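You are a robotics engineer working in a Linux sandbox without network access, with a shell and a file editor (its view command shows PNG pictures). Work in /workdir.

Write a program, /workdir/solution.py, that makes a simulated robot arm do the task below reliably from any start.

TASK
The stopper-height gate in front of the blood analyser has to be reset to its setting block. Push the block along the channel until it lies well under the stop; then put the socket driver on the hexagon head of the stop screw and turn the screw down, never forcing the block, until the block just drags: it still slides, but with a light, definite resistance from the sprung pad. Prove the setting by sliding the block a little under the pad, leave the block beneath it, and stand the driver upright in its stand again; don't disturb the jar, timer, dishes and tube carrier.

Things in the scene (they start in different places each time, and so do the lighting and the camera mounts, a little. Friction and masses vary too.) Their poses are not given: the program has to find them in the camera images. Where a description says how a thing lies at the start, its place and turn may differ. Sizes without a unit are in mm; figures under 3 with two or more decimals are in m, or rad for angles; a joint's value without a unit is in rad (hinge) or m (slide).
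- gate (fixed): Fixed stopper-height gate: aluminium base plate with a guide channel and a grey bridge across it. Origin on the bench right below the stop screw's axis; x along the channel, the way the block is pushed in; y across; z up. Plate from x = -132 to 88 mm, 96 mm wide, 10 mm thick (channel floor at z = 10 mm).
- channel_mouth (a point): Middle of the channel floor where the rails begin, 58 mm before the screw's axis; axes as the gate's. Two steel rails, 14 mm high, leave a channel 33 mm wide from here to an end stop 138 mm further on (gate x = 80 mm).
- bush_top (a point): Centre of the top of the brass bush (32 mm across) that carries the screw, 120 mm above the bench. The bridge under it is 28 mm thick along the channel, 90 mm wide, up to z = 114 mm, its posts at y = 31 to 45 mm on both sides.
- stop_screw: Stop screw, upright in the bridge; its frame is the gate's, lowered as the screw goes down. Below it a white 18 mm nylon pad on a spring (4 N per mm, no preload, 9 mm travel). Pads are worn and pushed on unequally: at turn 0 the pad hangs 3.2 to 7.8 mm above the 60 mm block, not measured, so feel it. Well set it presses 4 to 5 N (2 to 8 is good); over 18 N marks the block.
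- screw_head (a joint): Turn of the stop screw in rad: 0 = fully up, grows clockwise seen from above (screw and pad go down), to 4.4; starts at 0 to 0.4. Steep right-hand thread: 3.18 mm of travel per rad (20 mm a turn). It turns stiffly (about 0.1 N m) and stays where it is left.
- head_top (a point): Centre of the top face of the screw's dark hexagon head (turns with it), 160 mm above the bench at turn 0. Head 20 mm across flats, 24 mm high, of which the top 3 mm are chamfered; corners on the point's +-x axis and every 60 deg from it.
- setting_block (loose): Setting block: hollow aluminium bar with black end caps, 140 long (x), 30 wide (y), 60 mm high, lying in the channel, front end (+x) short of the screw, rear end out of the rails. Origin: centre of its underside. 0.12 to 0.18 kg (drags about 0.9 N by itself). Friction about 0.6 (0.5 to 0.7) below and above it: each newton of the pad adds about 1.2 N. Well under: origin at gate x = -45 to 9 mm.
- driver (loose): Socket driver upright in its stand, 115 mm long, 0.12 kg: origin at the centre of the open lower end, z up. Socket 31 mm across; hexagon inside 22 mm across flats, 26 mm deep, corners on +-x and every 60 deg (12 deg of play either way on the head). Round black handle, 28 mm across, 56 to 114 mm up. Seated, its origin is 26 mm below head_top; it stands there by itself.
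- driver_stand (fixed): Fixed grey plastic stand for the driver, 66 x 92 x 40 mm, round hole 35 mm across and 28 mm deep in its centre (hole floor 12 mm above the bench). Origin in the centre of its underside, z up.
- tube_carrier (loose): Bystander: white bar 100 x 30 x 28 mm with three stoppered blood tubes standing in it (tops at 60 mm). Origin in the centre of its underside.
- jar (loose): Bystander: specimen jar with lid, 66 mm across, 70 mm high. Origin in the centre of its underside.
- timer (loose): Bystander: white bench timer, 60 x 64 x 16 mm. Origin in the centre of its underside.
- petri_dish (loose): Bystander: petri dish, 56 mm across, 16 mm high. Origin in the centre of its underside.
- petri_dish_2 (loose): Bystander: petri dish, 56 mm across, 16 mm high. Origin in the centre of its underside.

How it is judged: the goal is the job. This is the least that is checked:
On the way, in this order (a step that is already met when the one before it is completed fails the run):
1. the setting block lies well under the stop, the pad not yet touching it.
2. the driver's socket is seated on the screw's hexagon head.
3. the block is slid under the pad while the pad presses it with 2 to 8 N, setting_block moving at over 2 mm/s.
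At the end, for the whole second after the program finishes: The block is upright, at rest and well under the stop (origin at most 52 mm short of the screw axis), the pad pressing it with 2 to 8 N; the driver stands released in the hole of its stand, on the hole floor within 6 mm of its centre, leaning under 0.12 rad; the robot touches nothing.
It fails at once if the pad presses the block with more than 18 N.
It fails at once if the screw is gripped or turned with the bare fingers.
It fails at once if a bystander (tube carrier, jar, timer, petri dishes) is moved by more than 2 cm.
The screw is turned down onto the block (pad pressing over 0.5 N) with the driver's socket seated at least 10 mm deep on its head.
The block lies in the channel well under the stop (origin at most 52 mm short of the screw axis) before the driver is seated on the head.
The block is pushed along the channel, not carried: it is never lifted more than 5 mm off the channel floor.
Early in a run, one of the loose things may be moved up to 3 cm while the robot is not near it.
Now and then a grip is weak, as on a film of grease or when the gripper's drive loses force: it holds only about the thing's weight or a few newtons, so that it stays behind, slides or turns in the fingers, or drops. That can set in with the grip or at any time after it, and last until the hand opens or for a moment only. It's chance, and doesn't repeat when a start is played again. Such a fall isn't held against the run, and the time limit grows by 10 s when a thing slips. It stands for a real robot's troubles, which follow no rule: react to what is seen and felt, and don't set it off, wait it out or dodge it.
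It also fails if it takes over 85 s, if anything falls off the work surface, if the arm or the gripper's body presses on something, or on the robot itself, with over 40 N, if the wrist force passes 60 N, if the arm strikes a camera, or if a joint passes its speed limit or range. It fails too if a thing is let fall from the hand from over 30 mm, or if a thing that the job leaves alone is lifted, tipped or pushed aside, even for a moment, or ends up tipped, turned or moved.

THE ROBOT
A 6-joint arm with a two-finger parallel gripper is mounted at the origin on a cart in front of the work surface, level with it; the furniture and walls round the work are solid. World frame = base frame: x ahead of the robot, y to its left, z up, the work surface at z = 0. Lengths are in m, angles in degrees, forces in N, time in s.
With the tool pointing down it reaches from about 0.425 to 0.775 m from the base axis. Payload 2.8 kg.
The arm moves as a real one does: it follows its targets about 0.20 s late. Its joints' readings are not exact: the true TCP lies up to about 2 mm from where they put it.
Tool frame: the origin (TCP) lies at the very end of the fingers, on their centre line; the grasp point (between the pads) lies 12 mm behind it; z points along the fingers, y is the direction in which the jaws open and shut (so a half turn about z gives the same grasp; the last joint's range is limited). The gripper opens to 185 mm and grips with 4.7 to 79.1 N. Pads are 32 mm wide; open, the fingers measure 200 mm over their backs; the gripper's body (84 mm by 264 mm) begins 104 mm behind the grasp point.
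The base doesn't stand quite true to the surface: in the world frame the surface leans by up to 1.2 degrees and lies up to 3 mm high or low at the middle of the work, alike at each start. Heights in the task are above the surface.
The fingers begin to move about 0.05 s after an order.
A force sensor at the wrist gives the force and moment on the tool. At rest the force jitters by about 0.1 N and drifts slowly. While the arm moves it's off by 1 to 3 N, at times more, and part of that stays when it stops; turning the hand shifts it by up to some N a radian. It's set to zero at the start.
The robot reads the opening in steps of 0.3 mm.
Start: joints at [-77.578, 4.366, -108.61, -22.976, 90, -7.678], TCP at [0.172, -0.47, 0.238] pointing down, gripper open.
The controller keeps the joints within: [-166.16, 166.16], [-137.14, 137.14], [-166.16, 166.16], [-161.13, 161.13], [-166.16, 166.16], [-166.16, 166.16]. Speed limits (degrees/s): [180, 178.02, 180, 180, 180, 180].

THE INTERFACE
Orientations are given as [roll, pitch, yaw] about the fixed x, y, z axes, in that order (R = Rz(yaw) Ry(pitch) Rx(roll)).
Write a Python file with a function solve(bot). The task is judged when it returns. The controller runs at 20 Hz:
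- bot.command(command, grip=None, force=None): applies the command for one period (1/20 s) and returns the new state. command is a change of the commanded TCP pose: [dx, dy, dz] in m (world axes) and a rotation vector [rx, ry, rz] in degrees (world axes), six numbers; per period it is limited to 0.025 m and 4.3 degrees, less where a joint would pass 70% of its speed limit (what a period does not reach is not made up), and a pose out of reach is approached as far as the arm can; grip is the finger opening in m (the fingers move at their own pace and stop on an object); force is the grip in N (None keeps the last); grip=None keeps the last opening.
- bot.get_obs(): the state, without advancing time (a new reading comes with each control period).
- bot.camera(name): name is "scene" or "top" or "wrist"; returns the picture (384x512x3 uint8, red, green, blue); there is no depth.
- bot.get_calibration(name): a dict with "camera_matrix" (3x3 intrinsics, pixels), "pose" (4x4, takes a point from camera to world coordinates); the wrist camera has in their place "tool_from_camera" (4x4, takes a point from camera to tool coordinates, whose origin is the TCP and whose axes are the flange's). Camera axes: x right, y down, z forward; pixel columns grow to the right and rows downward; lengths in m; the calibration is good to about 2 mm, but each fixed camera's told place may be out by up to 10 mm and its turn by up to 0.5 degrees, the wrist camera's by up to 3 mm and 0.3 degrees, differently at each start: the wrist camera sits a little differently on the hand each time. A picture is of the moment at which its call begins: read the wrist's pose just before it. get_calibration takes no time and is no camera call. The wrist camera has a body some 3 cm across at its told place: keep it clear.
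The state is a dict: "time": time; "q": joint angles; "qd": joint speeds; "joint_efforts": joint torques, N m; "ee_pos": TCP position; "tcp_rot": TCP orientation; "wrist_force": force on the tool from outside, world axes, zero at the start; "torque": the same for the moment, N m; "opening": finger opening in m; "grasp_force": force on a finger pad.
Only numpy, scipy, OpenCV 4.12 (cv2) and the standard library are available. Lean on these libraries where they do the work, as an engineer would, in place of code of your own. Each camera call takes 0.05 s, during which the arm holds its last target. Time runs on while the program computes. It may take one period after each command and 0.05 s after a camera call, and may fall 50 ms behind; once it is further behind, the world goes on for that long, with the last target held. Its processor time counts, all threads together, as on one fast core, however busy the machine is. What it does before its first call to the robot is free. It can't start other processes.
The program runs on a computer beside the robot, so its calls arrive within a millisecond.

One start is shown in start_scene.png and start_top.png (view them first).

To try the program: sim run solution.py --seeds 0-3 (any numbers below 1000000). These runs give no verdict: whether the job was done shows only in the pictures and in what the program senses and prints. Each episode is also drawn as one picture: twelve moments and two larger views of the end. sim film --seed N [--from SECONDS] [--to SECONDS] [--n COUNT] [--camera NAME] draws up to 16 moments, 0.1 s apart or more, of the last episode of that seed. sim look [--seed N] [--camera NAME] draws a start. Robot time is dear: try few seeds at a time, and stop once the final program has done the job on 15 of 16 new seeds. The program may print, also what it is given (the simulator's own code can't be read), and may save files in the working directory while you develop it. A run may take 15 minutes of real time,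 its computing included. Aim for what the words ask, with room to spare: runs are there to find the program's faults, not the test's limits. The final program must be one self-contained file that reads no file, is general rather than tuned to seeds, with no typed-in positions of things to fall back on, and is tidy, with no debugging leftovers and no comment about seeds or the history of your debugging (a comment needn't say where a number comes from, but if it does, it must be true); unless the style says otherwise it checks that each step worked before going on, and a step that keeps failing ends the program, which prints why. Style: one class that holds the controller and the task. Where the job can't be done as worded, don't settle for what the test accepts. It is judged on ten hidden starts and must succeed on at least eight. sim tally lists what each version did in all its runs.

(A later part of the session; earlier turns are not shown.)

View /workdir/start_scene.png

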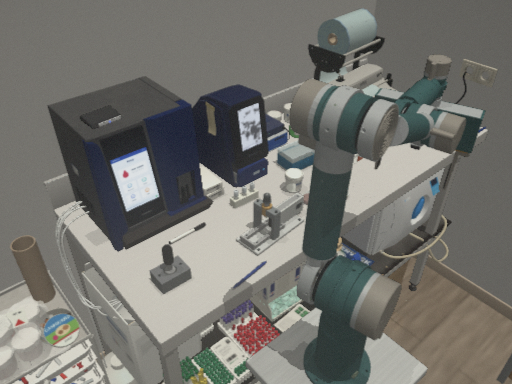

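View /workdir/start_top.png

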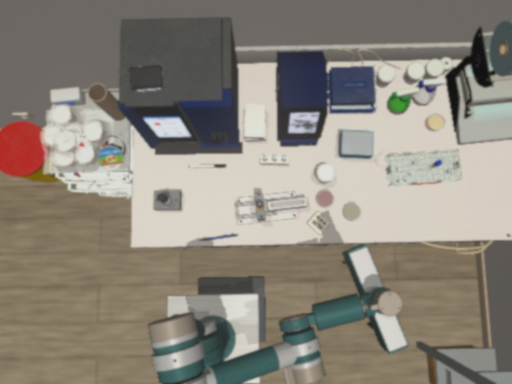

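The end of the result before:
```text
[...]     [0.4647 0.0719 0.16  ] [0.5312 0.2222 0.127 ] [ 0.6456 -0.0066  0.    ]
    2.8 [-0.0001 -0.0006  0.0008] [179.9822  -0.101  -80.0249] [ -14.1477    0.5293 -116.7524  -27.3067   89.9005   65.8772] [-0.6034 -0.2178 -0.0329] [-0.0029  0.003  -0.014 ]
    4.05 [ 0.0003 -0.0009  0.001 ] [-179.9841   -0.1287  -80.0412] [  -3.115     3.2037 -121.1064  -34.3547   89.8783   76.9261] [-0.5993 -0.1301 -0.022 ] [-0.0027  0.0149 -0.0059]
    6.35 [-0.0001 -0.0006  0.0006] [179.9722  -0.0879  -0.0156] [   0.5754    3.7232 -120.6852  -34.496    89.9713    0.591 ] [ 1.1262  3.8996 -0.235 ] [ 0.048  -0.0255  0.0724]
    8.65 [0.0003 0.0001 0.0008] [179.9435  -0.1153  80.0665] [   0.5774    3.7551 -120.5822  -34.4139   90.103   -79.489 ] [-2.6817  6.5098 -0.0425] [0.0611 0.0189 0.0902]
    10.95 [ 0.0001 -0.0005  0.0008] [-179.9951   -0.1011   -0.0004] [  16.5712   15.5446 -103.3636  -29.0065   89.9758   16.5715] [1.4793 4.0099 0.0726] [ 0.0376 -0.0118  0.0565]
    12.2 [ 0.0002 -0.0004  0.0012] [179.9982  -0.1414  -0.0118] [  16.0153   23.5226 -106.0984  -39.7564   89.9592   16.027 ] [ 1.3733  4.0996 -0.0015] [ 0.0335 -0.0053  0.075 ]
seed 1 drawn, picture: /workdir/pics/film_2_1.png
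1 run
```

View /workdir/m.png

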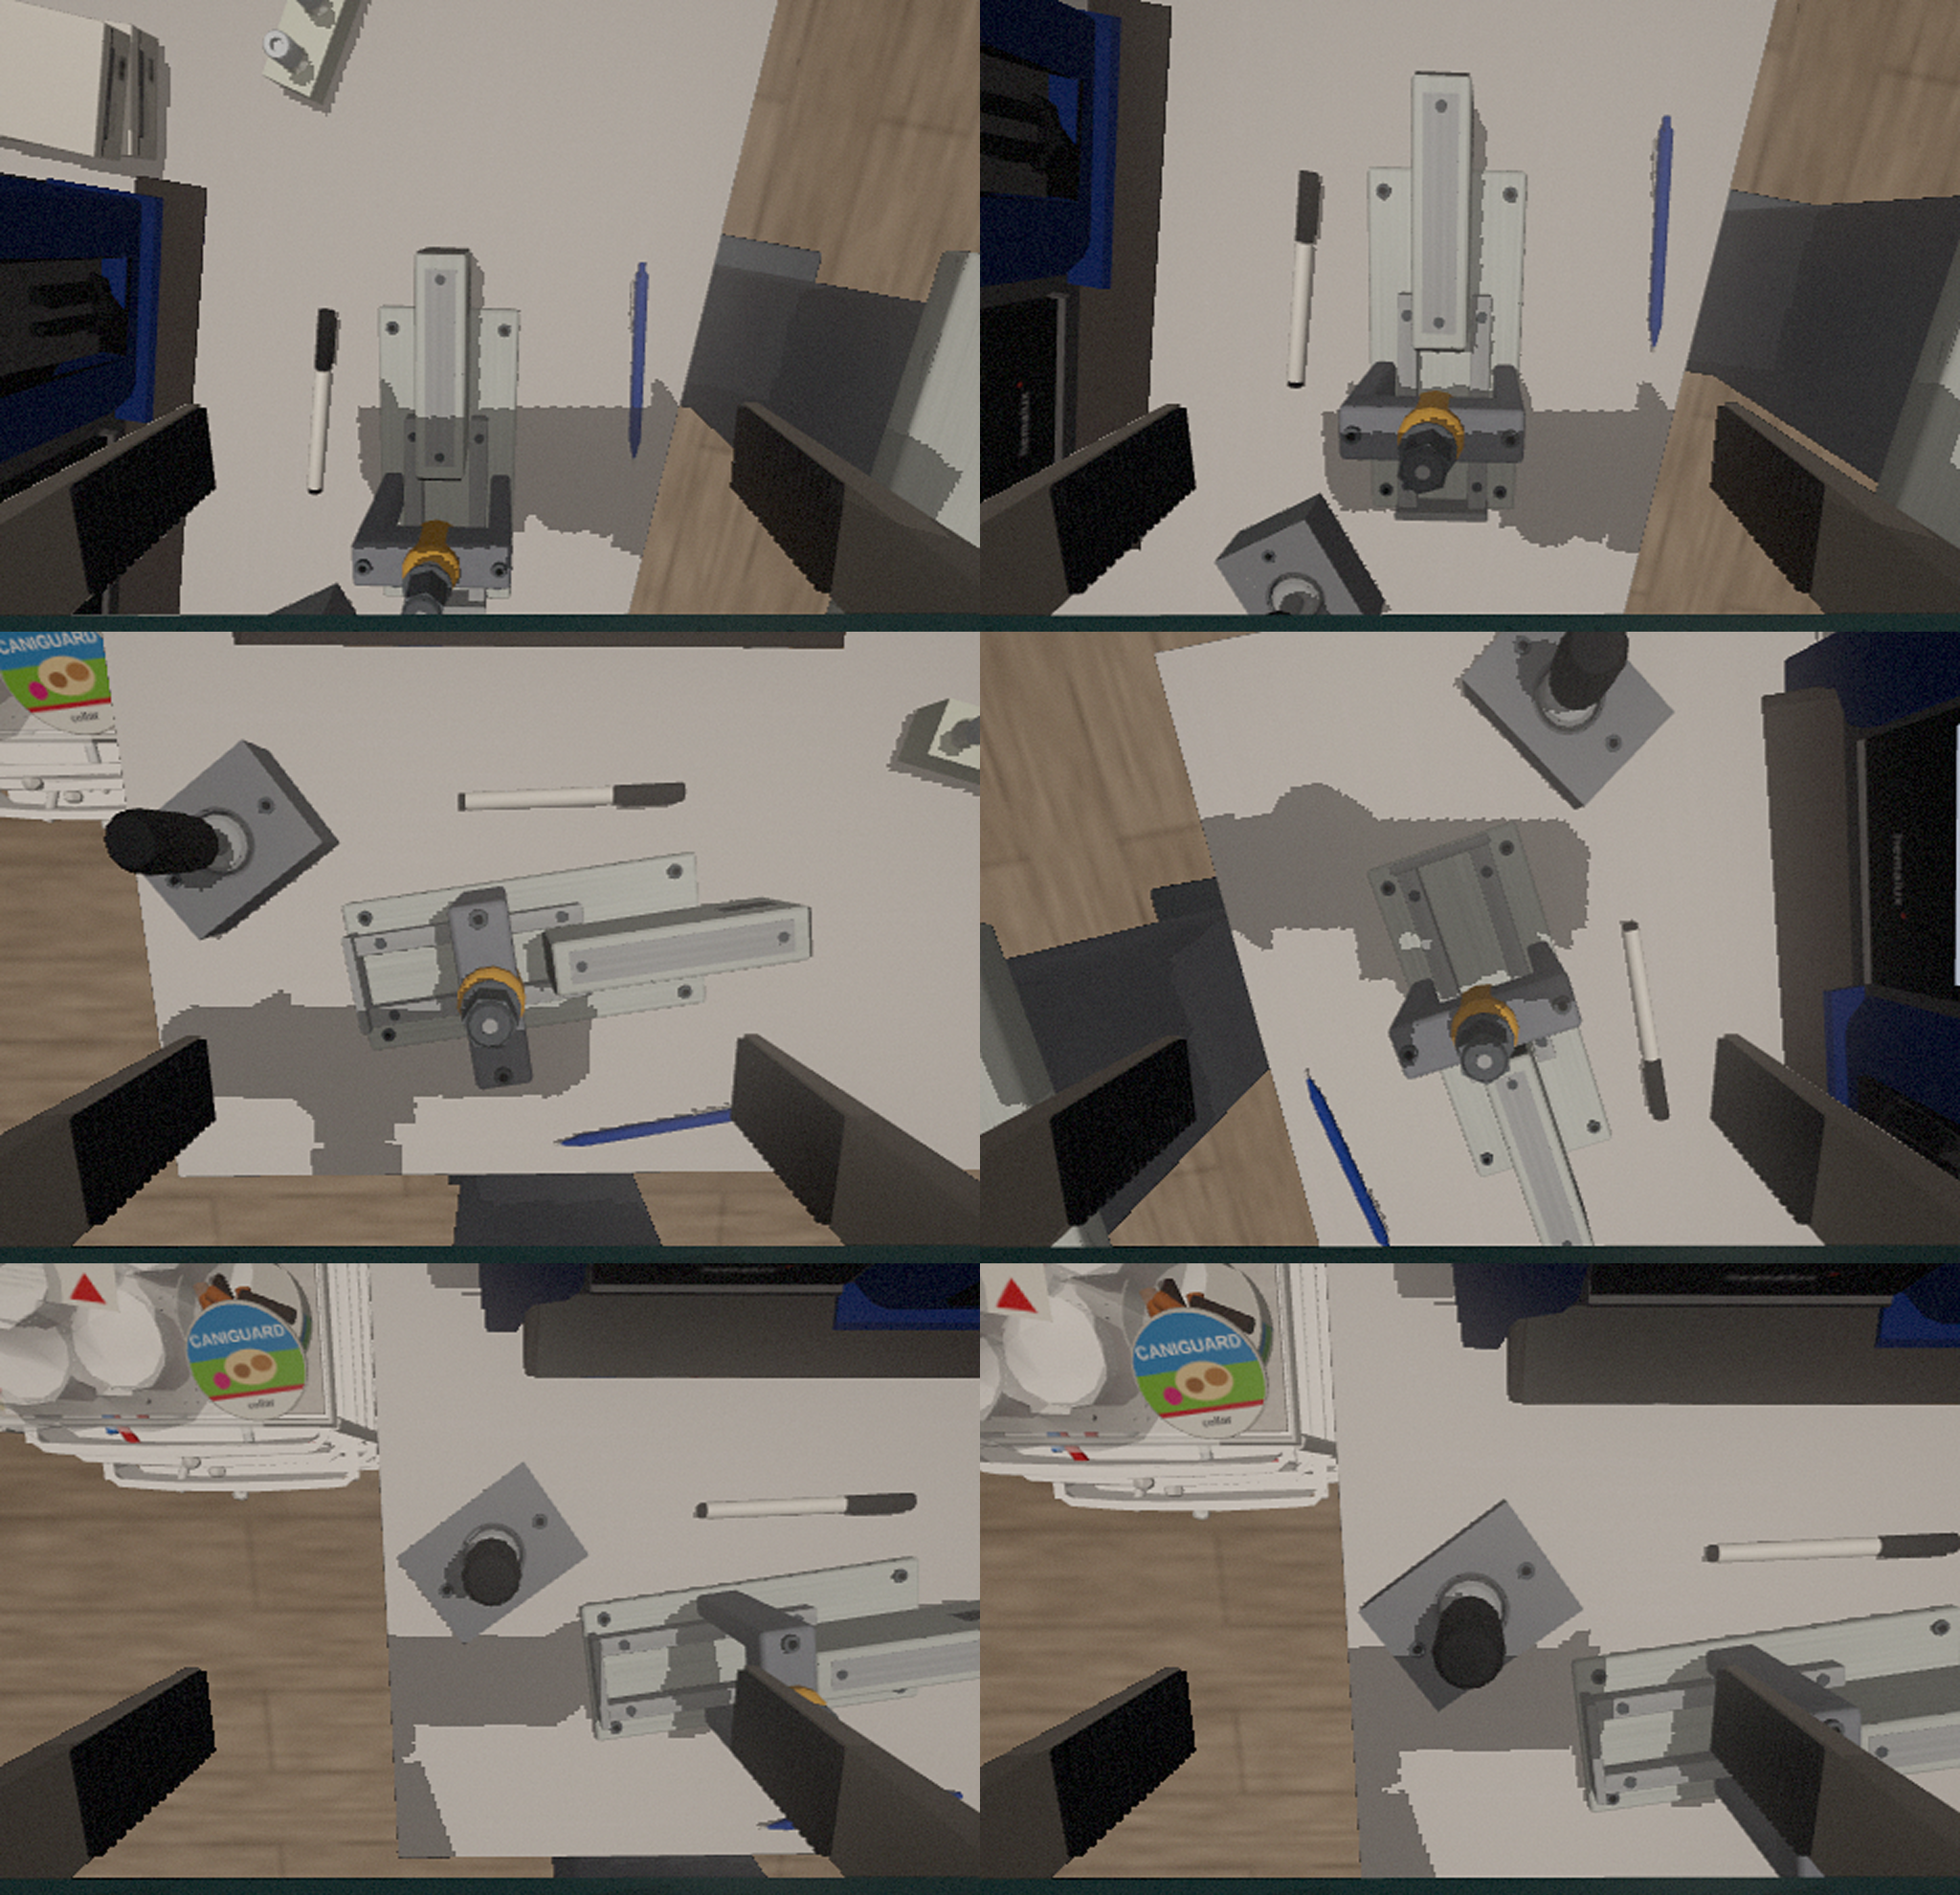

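```bash
cd /workdir; cat > a1.py <<'E'
import numpy as np,cv2,pickle
from scipy.spatial.transform import Rotation as Ro
from scipy.optimize import least_squares
np.set_printoptions(precision=2,suppress=True,linewidth=160)
D=pickle.load(open('d/p1.pkl','rb'));V=D['views']
def c(i,u,v,r=40): return cv2.resize(cv2.convertScaleAbs(V[i][1][v-r:v+r,u-r:u+r,::-1],alpha=1.5),(560,560),interpolation=cv2.INTER_CUBIC)
cv2.imwrite('m.png',np.vstack([np.hstack([c(1,233,235),c(2,256,200),c(3,264,215)]),np.hstack([c(2,95,110,50),c(4,257,160,50),c(5,256,185,50)])]))
L={'p--':{0:(504,330),1:(1510,194),2:(685,992),3:(1486,1159)},
'p-+':{0:(392,328),1:(1383,191),2:(675,871),3:(1594,1126),4:(900,1576),5:(1940,1627)},
'p+-':{1:(1500,492),2:(388,1035),3:(1387,888),4:(615,1728),5:(1612,1799)},
'p++':{1:(1386,489),2:(365,918),3:(1506,848),4:(604,1619),5:(1598,1676)},
'r--':{0:(480,438),1:(1482,317)},'r-+':{0:(412,437),1:(1406,316),2:(563,916),5:(1821,1673)},
'r+-':{1:(1477,487),2:(395,1015),3:(1414,895),4:(631,1711),5:(1630,1782)},
'r++':{2:(381,943),3:(1487,872),4:(624,1645),5:(1622,1708)},
'b-':{0:(499,570),1:(1511,439),2:(503,1076),3:(1408,1055)},
'b+':{0:(363,568),1:(1351,436),2:(478,918),3:(1562,1004),4:(791,1643)},
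'h':{1:(1421,472),2:(490,1026),3:(1484,1061)},
'k0':{0:(440,280),1:(1441,105),2:(784,937)},'k1':{0:(439,457),1:(1439,322),2:(582,966),3:(1512,1084),4:(842,1674),5:(1884,1752)},
's0':{1:(1268,556),2:(265,805),3:(1613,743),4:(540,1521),5:(1526,1571)},'s1':{2:(174,881),3:(1523,646),4:(446,1590),5:(1417,1649)}}
K=D['cal']['wrist']['camera_matrix'];TC=D['cal']['wrist']['tool_from_camera']
obs=[]
for j,(k,d) in enumerate(L.items()):
  for i,(u,v) in d.items():
    u=(u*2048/1960-1024*(i%2))/2-.25;v=(v*2048/1960-660*(i//2))/2-.25
    g=np.log(V[i][1].mean(2)+8);s=2.0
    r=cv2.GaussianBlur(g,(0,0),s*1.3)-cv2.GaussianBlur(g,(0,0),s)
    if k=='h':r=-r
    a,b=int(round(u)),int(round(v));w=r[b-2:b+3,a-2:a+3];y,x=np.unravel_index(w.argmax(),w.shape);a+=x-2;b+=y-2
    f=lambda m,c,p:.5*(m-p)/(m-2*c+p)
    obs.append((j,i,a+f(*r[b,a-1:a+2]),b+f(*r[b-1:b+2,a])))
def proj(X,i,c):
    o=V[i][0];R=Ro.from_euler('xyz',o['tcp_rot'],degrees=True).as_matrix()
    x=R.T@(X-o['ee_pos']);x=Ro.from_rotvec(c[3:6]).apply(TC[:3,:3].T@(x-TC[:3,3]-c[:3]));n=x[:2]/x[2]
    return n*(1+c[6]+c[7]*n@n)*K[0,0]+K[:2,2]
def res(p):
    return np.r_[np.concatenate([proj(p[8+3*j:11+3*j],i,p[:8])-(u,v) for j,i,u,v in obs]),p[:8]/[.002,.002,.002,.004,.004,.004,.005,.05]*.3]
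r=least_squares(res,np.r_[np.zeros(8),np.tile([.46,.07,.05],len(L))],loss='soft_l1',f_scale=.5,x_scale=.001)
print(r.x[:8]*1000,np.std(r.fun));X=dict(zip(L,r.x[8:].reshape(-1,3)))
ex=X['p++']+X['p+-']-X['p-+']-X['p--'];ex/=np.linalg.norm(ex);ey=X['p+-']+X['p--']-X['p++']-X['p-+'];ez=np.cross(ex,ey);ez/=np.linalg.norm(ez);R=np.c_[ex,np.cross(ez,ex),ez];print(np.degrees(ez))
o=(X['b-']+X['b+'])/2;o=o-ez*((o-X['p++'])@ez-.011)
for j,k in enumerate(X):print(k,X[k]*1e3,R.T@(X[k]-o)*1e3,np.array([np.hypot(*r.fun[2*n:2*n+2]) for n,ob in enumerate(obs) if ob[0]==j]))
for p,o in D['log'][:130:2]:print(o['time'],(o['ee_pos']-p)*1e3,o['wrist_force'],o['torque']*100,o['joint_efforts'][5])
E
python3 a1.py
```

View /workdir/m.png

```text
[ 1.52  2.96 -0.03 -0.15 -1.37 -4.28 -5.09  1.77] 0.14933032071272795
[-0.33 -0.96 57.29]
p-- [454.86 -54.75  12.36] [-118.52   38.36  -11.  ] [0.09 0.04 0.1  0.02]
p-+ [530.14 -43.84  12.99] [-118.42  -37.71  -10.99] [0.05 0.02 0.06 0.02 0.26 0.18]
p+- [427.46 135.48  15.38] [ 73.7   38.41 -10.99] [0.12 0.09 0.04 0.14 0.19]
p++ [502.86 146.31  15.99] [ 73.7  -37.76 -11.  ] [0.08 0.07 0.09 0.3  0.28]
r-- [459.42  19.33  26.97] [-45.62  23.19   2.35] [0.01 0.01]
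r-+ [504.74  25.92  26.57] [-45.55 -22.6    1.57] [0.42 0.31 0.13 0.1 ]
r+- [444.04 128.66  27.98] [64.79 22.87  1.62] [0.16 0.2  0.06 0.19 0.14]
r++ [488.58 134.85  28.54] [ 64.59 -22.11   1.82] [0.21 0.21 0.2  0.16]
b- [437.64  60.71 120.13] [-0.11 38.11 94.94] [0.07 0.24 0.35 0.03]
b+ [513.05  71.76 120.26] [  0.11 -38.11  94.44] [0.13 0.17 0.26 0.07 0.15]
h [475.18  65.9  161.84] [  0.34  -0.13 136.33] [0.1  0.04 0.06]
k0 [497.73 -88.09  70.86] [-156.69    0.18   47.8 ] [0.08 0.1  0.04]
k1 [482.55  18.99  71.86] [-48.54  -0.02  47.1 ] [0.22 0.1  0.2  0.03 0.14 0.55]
s0 [567.31 190.05  44.76] [ 108.28 -108.01   16.66] [0.05 0.09 0.05 0.11 0.12]
s1 [527.57 244.9   44.92] [168.21 -76.47  16.13] [0.82 0.36 0.05 0.11]
0.15 [-0.48 -0.63 -0.  ] [ 0.07 -0.03 -0.01] [-0.75 -0.12  0.93] 0.03934742370343758
0.25 [-4.05 -5.8   0.35] [ 0.15 -0.03 -0.61] [-0.24 -0.71 -0.02] 0.6240943268702682
0.35 [ -9.97 -14.73   1.83] [-0.6  -0.81  0.74] [-7.63  5.02  0.14] 0.8261555642617479
0.45 [-16.03 -22.91   1.88] [-0.85 -0.68  0.19] [-6.03  4.44  0.4 ] 0.8671068051109011
0.55 [-21.54 -31.1    2.03] [-0.25  0.15  0.55] [-6.19  4.45  0.61] 0.878242591664412
0.65 [-26.68 -38.98   2.45] [-0.42 -0.56 -0.72] [-5.5   4.2  -0.15] 0.9409001946411746
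0.75 [-31.33 -46.27   2.95] [-0.17 -0.18 -1.35] [-4.56  4.17  0.16] 0.9931503123612939
0.85 [-35.26 -52.44   3.33] [-0.99 -0.92 -0.38] [-5.05  3.54 -0.75] 0.9825087002426904
0.95 [-38.27 -57.38   3.65] [-0.2  -0.53 -0.02] [-2.81  2.78 -0.45] 1.054042781059749
1.05 [-40.38 -60.93   3.86] [-1.28 -0.61  0.97] [-2.93  2.69 -0.92] 0.9878849994268305
1.15 [-41.52 -63.02   3.97] [-1.4  -0.91 -1.2 ] [-0.93  0.79 -0.77] 1.0849397539195254
1.25 [-41.68 -63.56   4.01] [-0.27 -0.15  0.17] [-1.38  0.36 -0.97] 1.0655488778074786
1.35 [-40.91 -62.58   3.97] [-0.34 -0.13  0.47] [-0.13 -0.5   0.21] 1.0721624310589386
1.45 [-39.27 -59.96   5.06] [1.24 0.64 0.59] [ 1.29 -2.44 -0.57] 0.9599300025463315
1.55 [-38.49 -54.6    3.11] [-0.53  0.82 -0.26] [ 6.07 -0.14 -0.26] 0.9516497376942961
1.65 [-35.85 -48.78   1.92] [-0.79  1.43 -0.54] [ 4.2  -1.86  0.07] 0.8973532031136199
1.75 [-31.48 -42.21   1.84] [-0.39  0.56 -0.45] [ 3.99 -4.39 -0.68] 0.8153421912166802
1.85 [-26.53 -34.37   1.48] [0.42 0.69 1.64] [ 4.68 -3.83  0.3 ] 0.7295576158365777
1.95 [-20.9  -25.6    1.06] [ 0.81  0.87 -0.46] [ 6.51 -4.45 -1.74] 0.7096106138604955
2.05 [-14.75 -16.21   0.62] [-0.04  0.59  0.14] [ 6.29 -4.13 -0.92] 0.6821872291117548
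2.15 [-8.46 -7.08  0.29] [-0.06  1.2  -0.38] [ 8.05 -1.97 -1.58] 0.6298003292593685
2.25 [-4.05 -2.58  0.52] [ 0.3   0.31 -0.15] [ 5.03 -3.35 -0.44] 0.6858559549598748
2.35 [-1.91 -1.24  0.71] [-0.28 -0.06  0.04] [ 2.01 -1.54 -1.75] 0.6540729723045854
2.45 [-1.01 -0.9   0.72] [-0.48 -0.25  0.03] [ 0.56  0.11 -0.89] 0.6614856367345116
2.55 [-0.53 -0.83  0.76] [-0.58 -0.2  -0.1 ] [-0.01  0.02 -0.03] 0.6859217798359358
2.65 [-0.28 -0.75  0.78] [-0.6  -0.11  0.06] [ 1.45  1.07 -0.39] 0.7382463051578574
2.75 [-0.11 -0.67  0.78] [-0.49 -0.28 -0.04] [ 1.04  0.2  -0.38] 0.7052748514215453
2.9 [ 0.   -2.74  1.47] [-0.64 -0.26 -0.16] [ 0.49  0.01 -1.17] 0.6906770117266322
3.0 [  0.6  -18.14   7.18] [-1.26 -1.36 -0.21] [-8.13  2.56 -0.33] 0.8879643636871346
3.1 [  3.34 -37.54  16.38] [-0.19 -2.22  1.34] [-15.15  -3.98  -0.47] 0.9572071116780368
3.2 [  3.52 -46.52  19.27] [ 0.36 -1.25 -0.51] [-7.5   3.   -0.84] 0.8982705349521336
3.3 [  3.22 -39.67  16.39] [-0.48  0.29 -0.49] [ 3.67  0.43 -0.39] 0.8141345149501337
3.4 [  2.69 -20.66   9.59] [-0.16  0.69 -0.33] [13.58  0.31 -0.9 ] 0.6292337515931895
3.5 [ 1.93 -8.03  4.88] [-0.66  1.06 -0.64] [11.55  0.65  0.  ] 0.6855404401341577
3.6 [ 1.33 -3.14  2.86] [-0.42  0.15 -0.63] [ 3.95  1.5  -1.04] 0.6362837355977543
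3.7 [ 0.98 -1.71  2.08] [-0.49 -0.29 -0.26] [ 2.7   0.58 -0.36] 0.7475216612504164
3.8 [ 0.73 -1.3   1.66] [-0.31 -0.18 -0.12] [1.17 0.01 0.41] 0.7784220167263471
3.9 [ 0.52 -1.13  1.33] [-0.66 -0.18 -0.02] [-0.31  0.64 -1.7 ] 0.7607672728456506
4.0 [ 0.37 -0.96  1.13] [-0.49 -0.16 -0.03] [ 0.21  0.29 -0.45] 0.7478027783278939
4.15 [ 0.22 -0.82  0.93] [-0.39 -0.27 -0.02] [ 1.07  0.15 -1.03] 0.716034483432674
4.25 [ 0.17 -1.3   0.85] [-0.47 -0.39 -0.13] [ 0.4   0.01 -2.  ] -0.7216584466298719
4.35 [ 0.14 -2.16  0.82] [-0.41 -0.31  0.25] [-0.01  0.14 -2.22] -0.953518149123446
4.45 [ 0.07 -3.12  0.75] [-0.42 -0.43  0.28] [ 0.01 -0.15 -0.65] -1.1013059588051144
4.55 [-0.03 -4.07  0.64] [ 0.59 -0.09  0.44] [ 0.46 -0.79 -2.11] -1.1142392922521636
4.65 [-0.16 -4.88  0.53] [ 0.72 -0.53  0.24] [ 0.39 -0.45 -1.3 ] -1.1374170286358352
4.75 [-0.31 -5.55  0.35] [0.75 0.34 0.38] [ 0.12 -1.52  0.2 ] -1.086732623800052
4.85 [-0.54 -6.04  0.13] [1.1  0.67 0.19] [ 0.89 -0.7   1.67] -1.1477172138181382
4.95 [-0.82 -6.32 -0.14] [ 0.41  0.37 -0.17] [ 1.66 -0.14  1.55] -1.1237233385673555
5.05 [-1.13 -6.33 -0.47] [ 0.44  1.22 -0.08] [ 2.21 -1.32  3.52] -1.1343184797305568
5.15 [-1.49 -6.15 -0.84] [1.4  1.54 0.31] [ 2.42 -0.55  3.1 ] -1.0270260813601881
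5.25 [-1.87 -5.77 -1.22] [ 1.4   2.77 -0.99] [ 3.17 -2.    6.23] -1.002361652103519
5.35 [-2.26 -5.14 -1.59] [1.3  2.07 0.06] [ 2.84 -2.5   5.94] -0.8944444726241713
5.45 [-2.61 -4.38 -1.96] [ 1.72  3.18 -0.28] [ 4.03 -3.14  5.65] -0.8402193036365762
5.55 [-2.93 -3.44 -2.28] [1.91 3.36 0.27] [ 3.66 -2.19  6.32] -0.7614599539463139
5.65 [-3.16 -2.36 -2.5 ] [ 1.69  3.83 -0.51] [ 5.35 -1.17  7.54] -0.6228174084394766
5.75 [-3.31 -1.56 -2.66] [ 1.36  4.38 -0.26] [ 3.87 -2.1   7.29] -0.6692791070524549
5.85 [-2.46 -1.2  -1.83] [ 1.24  3.95 -0.15] [ 3.77 -1.48  7.76] -0.7020228619171863
5.95 [-1.28 -1.03 -0.64] [ 1.07  3.99 -0.14] [ 3.69 -1.92  7.93] -0.6987109899313707
6.05 [-0.66 -0.82  0.02] [1.41 3.9  0.12] [ 3.73 -2.76  6.25] -0.7309169977338767
6.15 [-0.36 -0.69  0.31] [ 1.28  4.03 -0.08] [ 3.34 -1.93  7.64] -0.7280668540911747
6.25 [-0.16 -0.64  0.52] [1.18 4.13 0.07] [3.92 0.14 6.56] -0.68807673409874
6.35 [-0.06 -0.56  0.61] [ 1.13  3.9  -0.24] [ 4.8  -2.55  7.24] -0.7201044536306774
6.5 [ 0.02 -0.53  0.71] [ 1.21  3.93 -0.07] [ 3.82 -0.81  7.43] -0.7378555275284882
6.6 [ 0.06 -0.51  0.75] [ 1.32  4.12 -0.2 ] [ 3.66 -1.33  5.45] -0.9056319922859472
6.7 [ 0.08 -0.47  0.78] [0.78 3.48 0.17] [ 3.73 -1.01  6.04] -0.9800087385952055
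```

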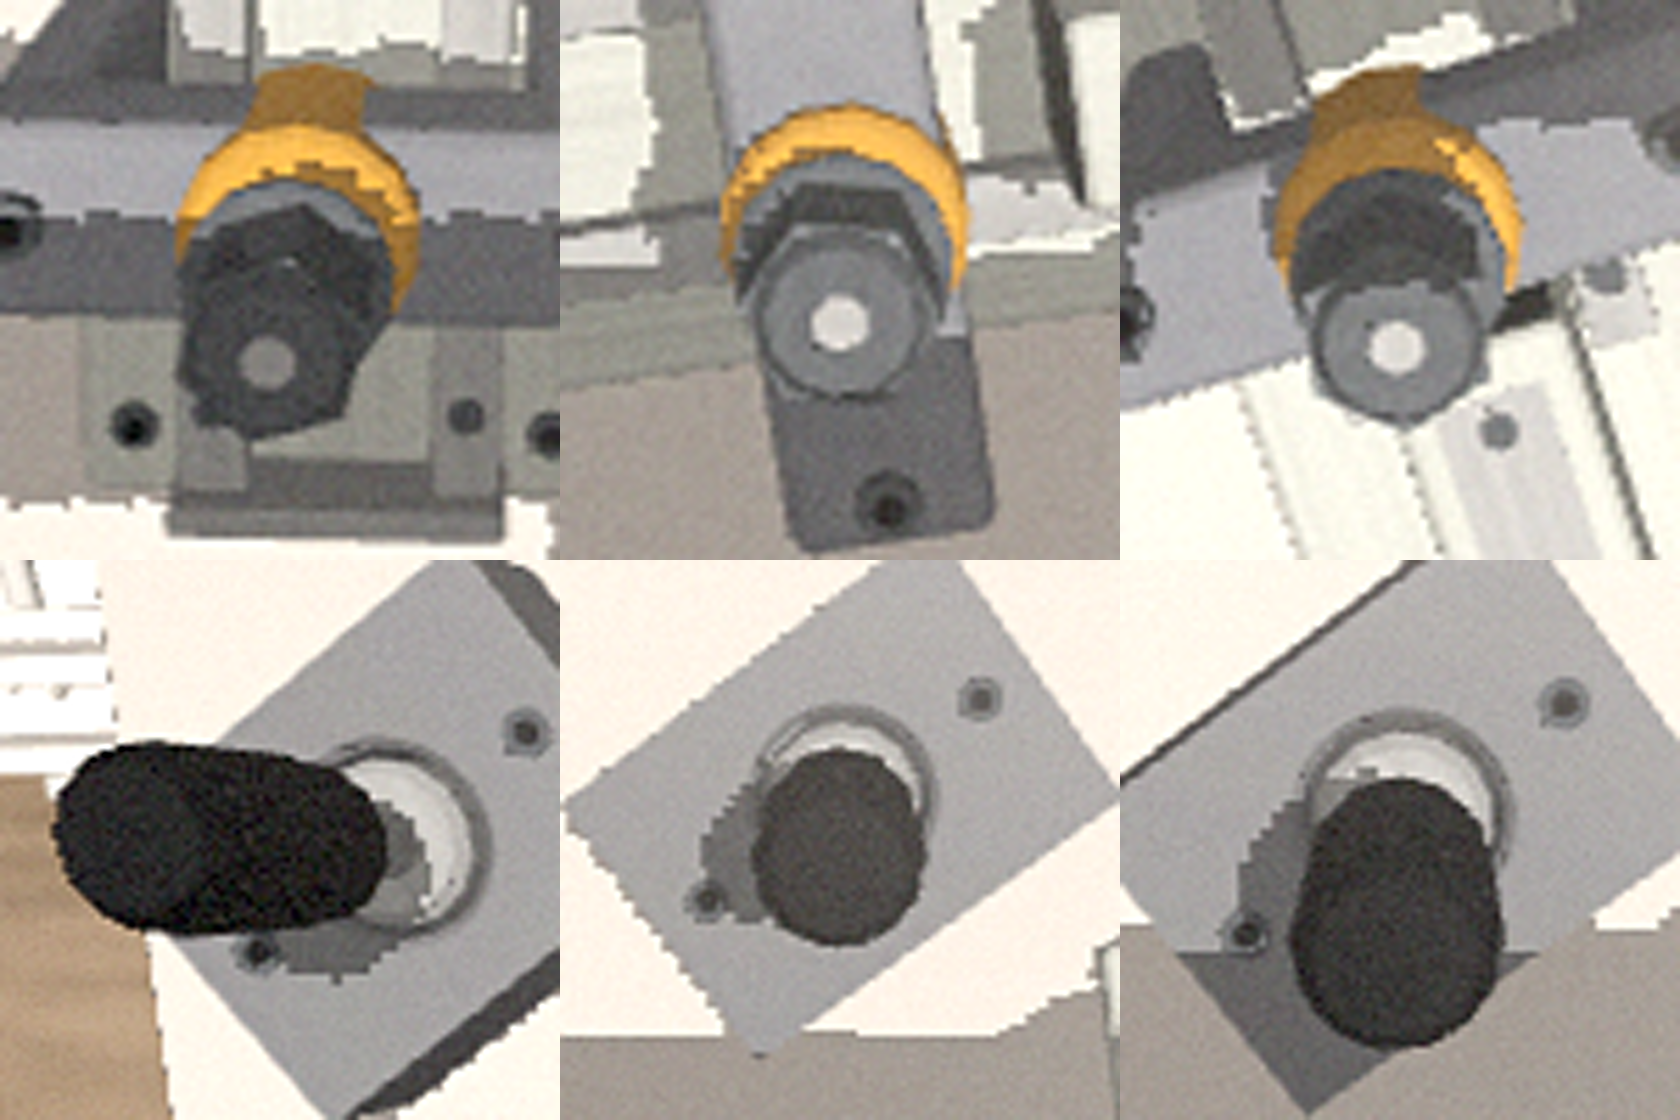

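```bash
cd /workdir; for s in $(seq 7 30); do sim look --seed $s --camera top >/dev/null; done
cat > a2.py <<'E'
import numpy as np,cv2,pickle,time
from scipy import ndimage
D=pickle.load(open('d/p1.pkl','rb'));K=D['cal']['top']['camera_matrix'];T=D['cal']['top']['pose']
v,u=np.mgrid[:384,:512];d=np.stack([u,v,u*0+1],-1)@np.linalg.inv(K).T@T[:3,:3].T;P=T[:3,3]+d*((.1-T[2,3])/d[...,2:])
r=np.hypot(P[...,0],P[...,1]);reach=(r>.38)&(r<.8)&(P[...,0]>.3)
out=[]
for i in list(range(1,7))+list(range(9,33)):
    b=cv2.imread(f'pics/look_{i}.png');im=b[:,:,::-1].astype(np.float32)
    im=im/np.percentile(im[reach],75,axis=0);g=im.mean(2)
    def ring(a,rad):
        k=np.zeros((2*rad+3,)*2,np.float32);cv2.circle(k,(rad+1,rad+1),rad,1,2);return cv2.filter2D(a.astype(np.float32),-1,k/k.sum())
    bl=lambda a,s:cv2.GaussianBlur(a,(0,0),s)
    clear=ring(g>.75,23)
    y=np.minimum(im[...,0],1.3*im[...,1])-im[...,2]
    y=(im[...,0]+im[...,1])/2-im[...,2]
    th=cv2.morphologyEx(bl(y,.8),cv2.MORPH_TOPHAT,np.ones((7,7)))
    sg=bl(th,3)*np.clip(1-bl(g,3),0,1)*(clear>.4)*reach
    a=np.unravel_index(sg.argmax(),g.shape);far=np.hypot(v-a[0],u-a[1])>25
    sat=bl(np.ptp(im,axis=2),5)
    ss=np.clip(1-bl(g,6)-2*sat,0,1)*np.minimum(clear,.7)*reach*far
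    c=np.unravel_index(ss.argmax(),g.shape);far2=np.hypot(v-c[0],u-c[1])>25
    print(i,np.round([sg.max(),(sg*far).max(),ss.max(),(ss*far2).max(),clear[a],clear[c]],3),P[a].round(3),P[c].round(3))
    cv2.circle(b,(int(a[1]),int(a[0])),9,(0,0,255));cv2.circle(b,(int(c[1]),int(c[0])),9,(0,255,0));out.append(cv2.resize(b[120:270,110:390],None,fx=1.5,fy=1.5))
cv2.imwrite('m.png',np.vstack([np.hstack(out[i:i+5]) for i in range(0,30,5)]))
E
python3 a2.py
```

View /workdir/m.png

View /workdir/pics/film_2_1.png

```text
1 [0.051 0.043 0.39  0.352 0.744 0.712] [ 0.677 -0.33   0.1  ] [0.653 0.138 0.1  ]
2 [0.04  0.032 0.414 0.354 0.707 0.758] [0.598 0.298 0.1  ] [0.639 0.131 0.1  ]
3 [0.042 0.036 0.385 0.368 0.751 0.723] [0.605 0.291 0.1  ] [0.642 0.118 0.1  ]
4 [0.044 0.028 0.427 0.367 0.726 0.749] [0.572 0.314 0.1  ] [0.612 0.144 0.1  ]
5 [0.045 0.044 0.431 0.382 0.984 0.721] [ 0.475 -0.005  0.1  ] [0.632 0.128 0.1  ]
6 [0.029 0.023 0.394 0.314 0.64  0.709] [0.625 0.295 0.1  ] [0.659 0.128 0.1  ]
9 [0.055 0.039 0.444 0.393 0.921 0.712] [0.507 0.104 0.1  ] [0.653 0.155 0.1  ]
10 [0.043 0.03  0.427 0.377 0.714 0.7  ] [0.585 0.311 0.1  ] [0.629 0.134 0.1  ]
11 [0.037 0.03  0.439 0.364 0.7   0.714] [0.608 0.275 0.1  ] [0.645 0.104 0.1  ]
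12 [0.031 0.028 0.336 0.329 0.744 0.705] [ 0.66  -0.316  0.1  ] [0.632 0.141 0.1  ]
13 [0.035 0.033 0.395 0.339 0.747 0.735] [0.588 0.294 0.1  ] [0.625 0.121 0.1  ]
14 [0.043 0.031 0.422 0.369 0.721 0.702] [0.615 0.298 0.1  ] [0.649 0.125 0.1  ]
15 [0.025 0.022 0.356 0.322 0.772 0.721] [0.615 0.295 0.1  ] [0.652 0.121 0.1  ]
16 [0.05  0.036 0.387 0.358 0.97  0.716] [0.452 0.002 0.1  ] [0.618 0.128 0.1  ]
17 [0.028 0.024 0.376 0.323 0.733 0.726] [0.598 0.294 0.1  ] [0.642 0.125 0.1  ]
18 [0.041 0.03  0.434 0.363 0.674 0.702] [0.608 0.288 0.1  ] [0.645 0.115 0.1  ]
19 [0.036 0.027 0.338 0.298 0.753 0.721] [ 0.673 -0.346  0.1  ] [0.649 0.128 0.1  ]
20 [0.045 0.04  0.387 0.356 0.97  0.726] [ 0.499 -0.13   0.1  ] [0.635 0.111 0.1  ]
21 [0.036 0.031 0.365 0.354 1.    0.712] [0.45  0.061 0.1  ] [0.629 0.128 0.1  ]
22 [0.066 0.039 0.376 0.337 0.405 0.714] [0.54  0.543 0.1  ] [0.636 0.138 0.1  ]
23 [0.029 0.025 0.364 0.323 0.937 0.756] [ 0.48  -0.077  0.1  ] [0.632 0.138 0.1  ]
24 [0.041 0.038 0.418 0.359 0.719 0.742] [0.595 0.288 0.1  ] [0.629 0.121 0.1  ]
25 [0.057 0.042 0.381 0.357 0.586 0.76 ] [ 0.656 -0.326  0.1  ] [0.653 0.138 0.1  ]
26 [0.038 0.019 0.436 0.378 0.64  0.719] [0.619 0.288 0.1  ] [0.656 0.118 0.1  ]
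27 [0.024 0.024 0.349 0.298 0.647 0.747] [ 0.466 -0.12   0.1  ] [0.653 0.135 0.1  ]
28 [0.038 0.038 0.4   0.33  0.998 0.707] [0.403 0.032 0.1  ] [0.636 0.131 0.1  ]
29 [0.043 0.035 0.418 0.366 0.747 0.723] [0.626 0.308 0.1  ] [0.659 0.135 0.1  ]
30 [0.041 0.03  0.422 0.374 0.735 0.709] [0.592 0.324 0.1  ] [0.639 0.158 0.1  ]
31 [0.053 0.038 0.393 0.353 1.    0.714] [0.44  0.038 0.1  ] [0.622 0.118 0.1  ]
32 [0.039 0.031 0.381 0.36  0.83  0.712] [0.452 0.022 0.1  ] [0.655 0.111 0.1  ]
```

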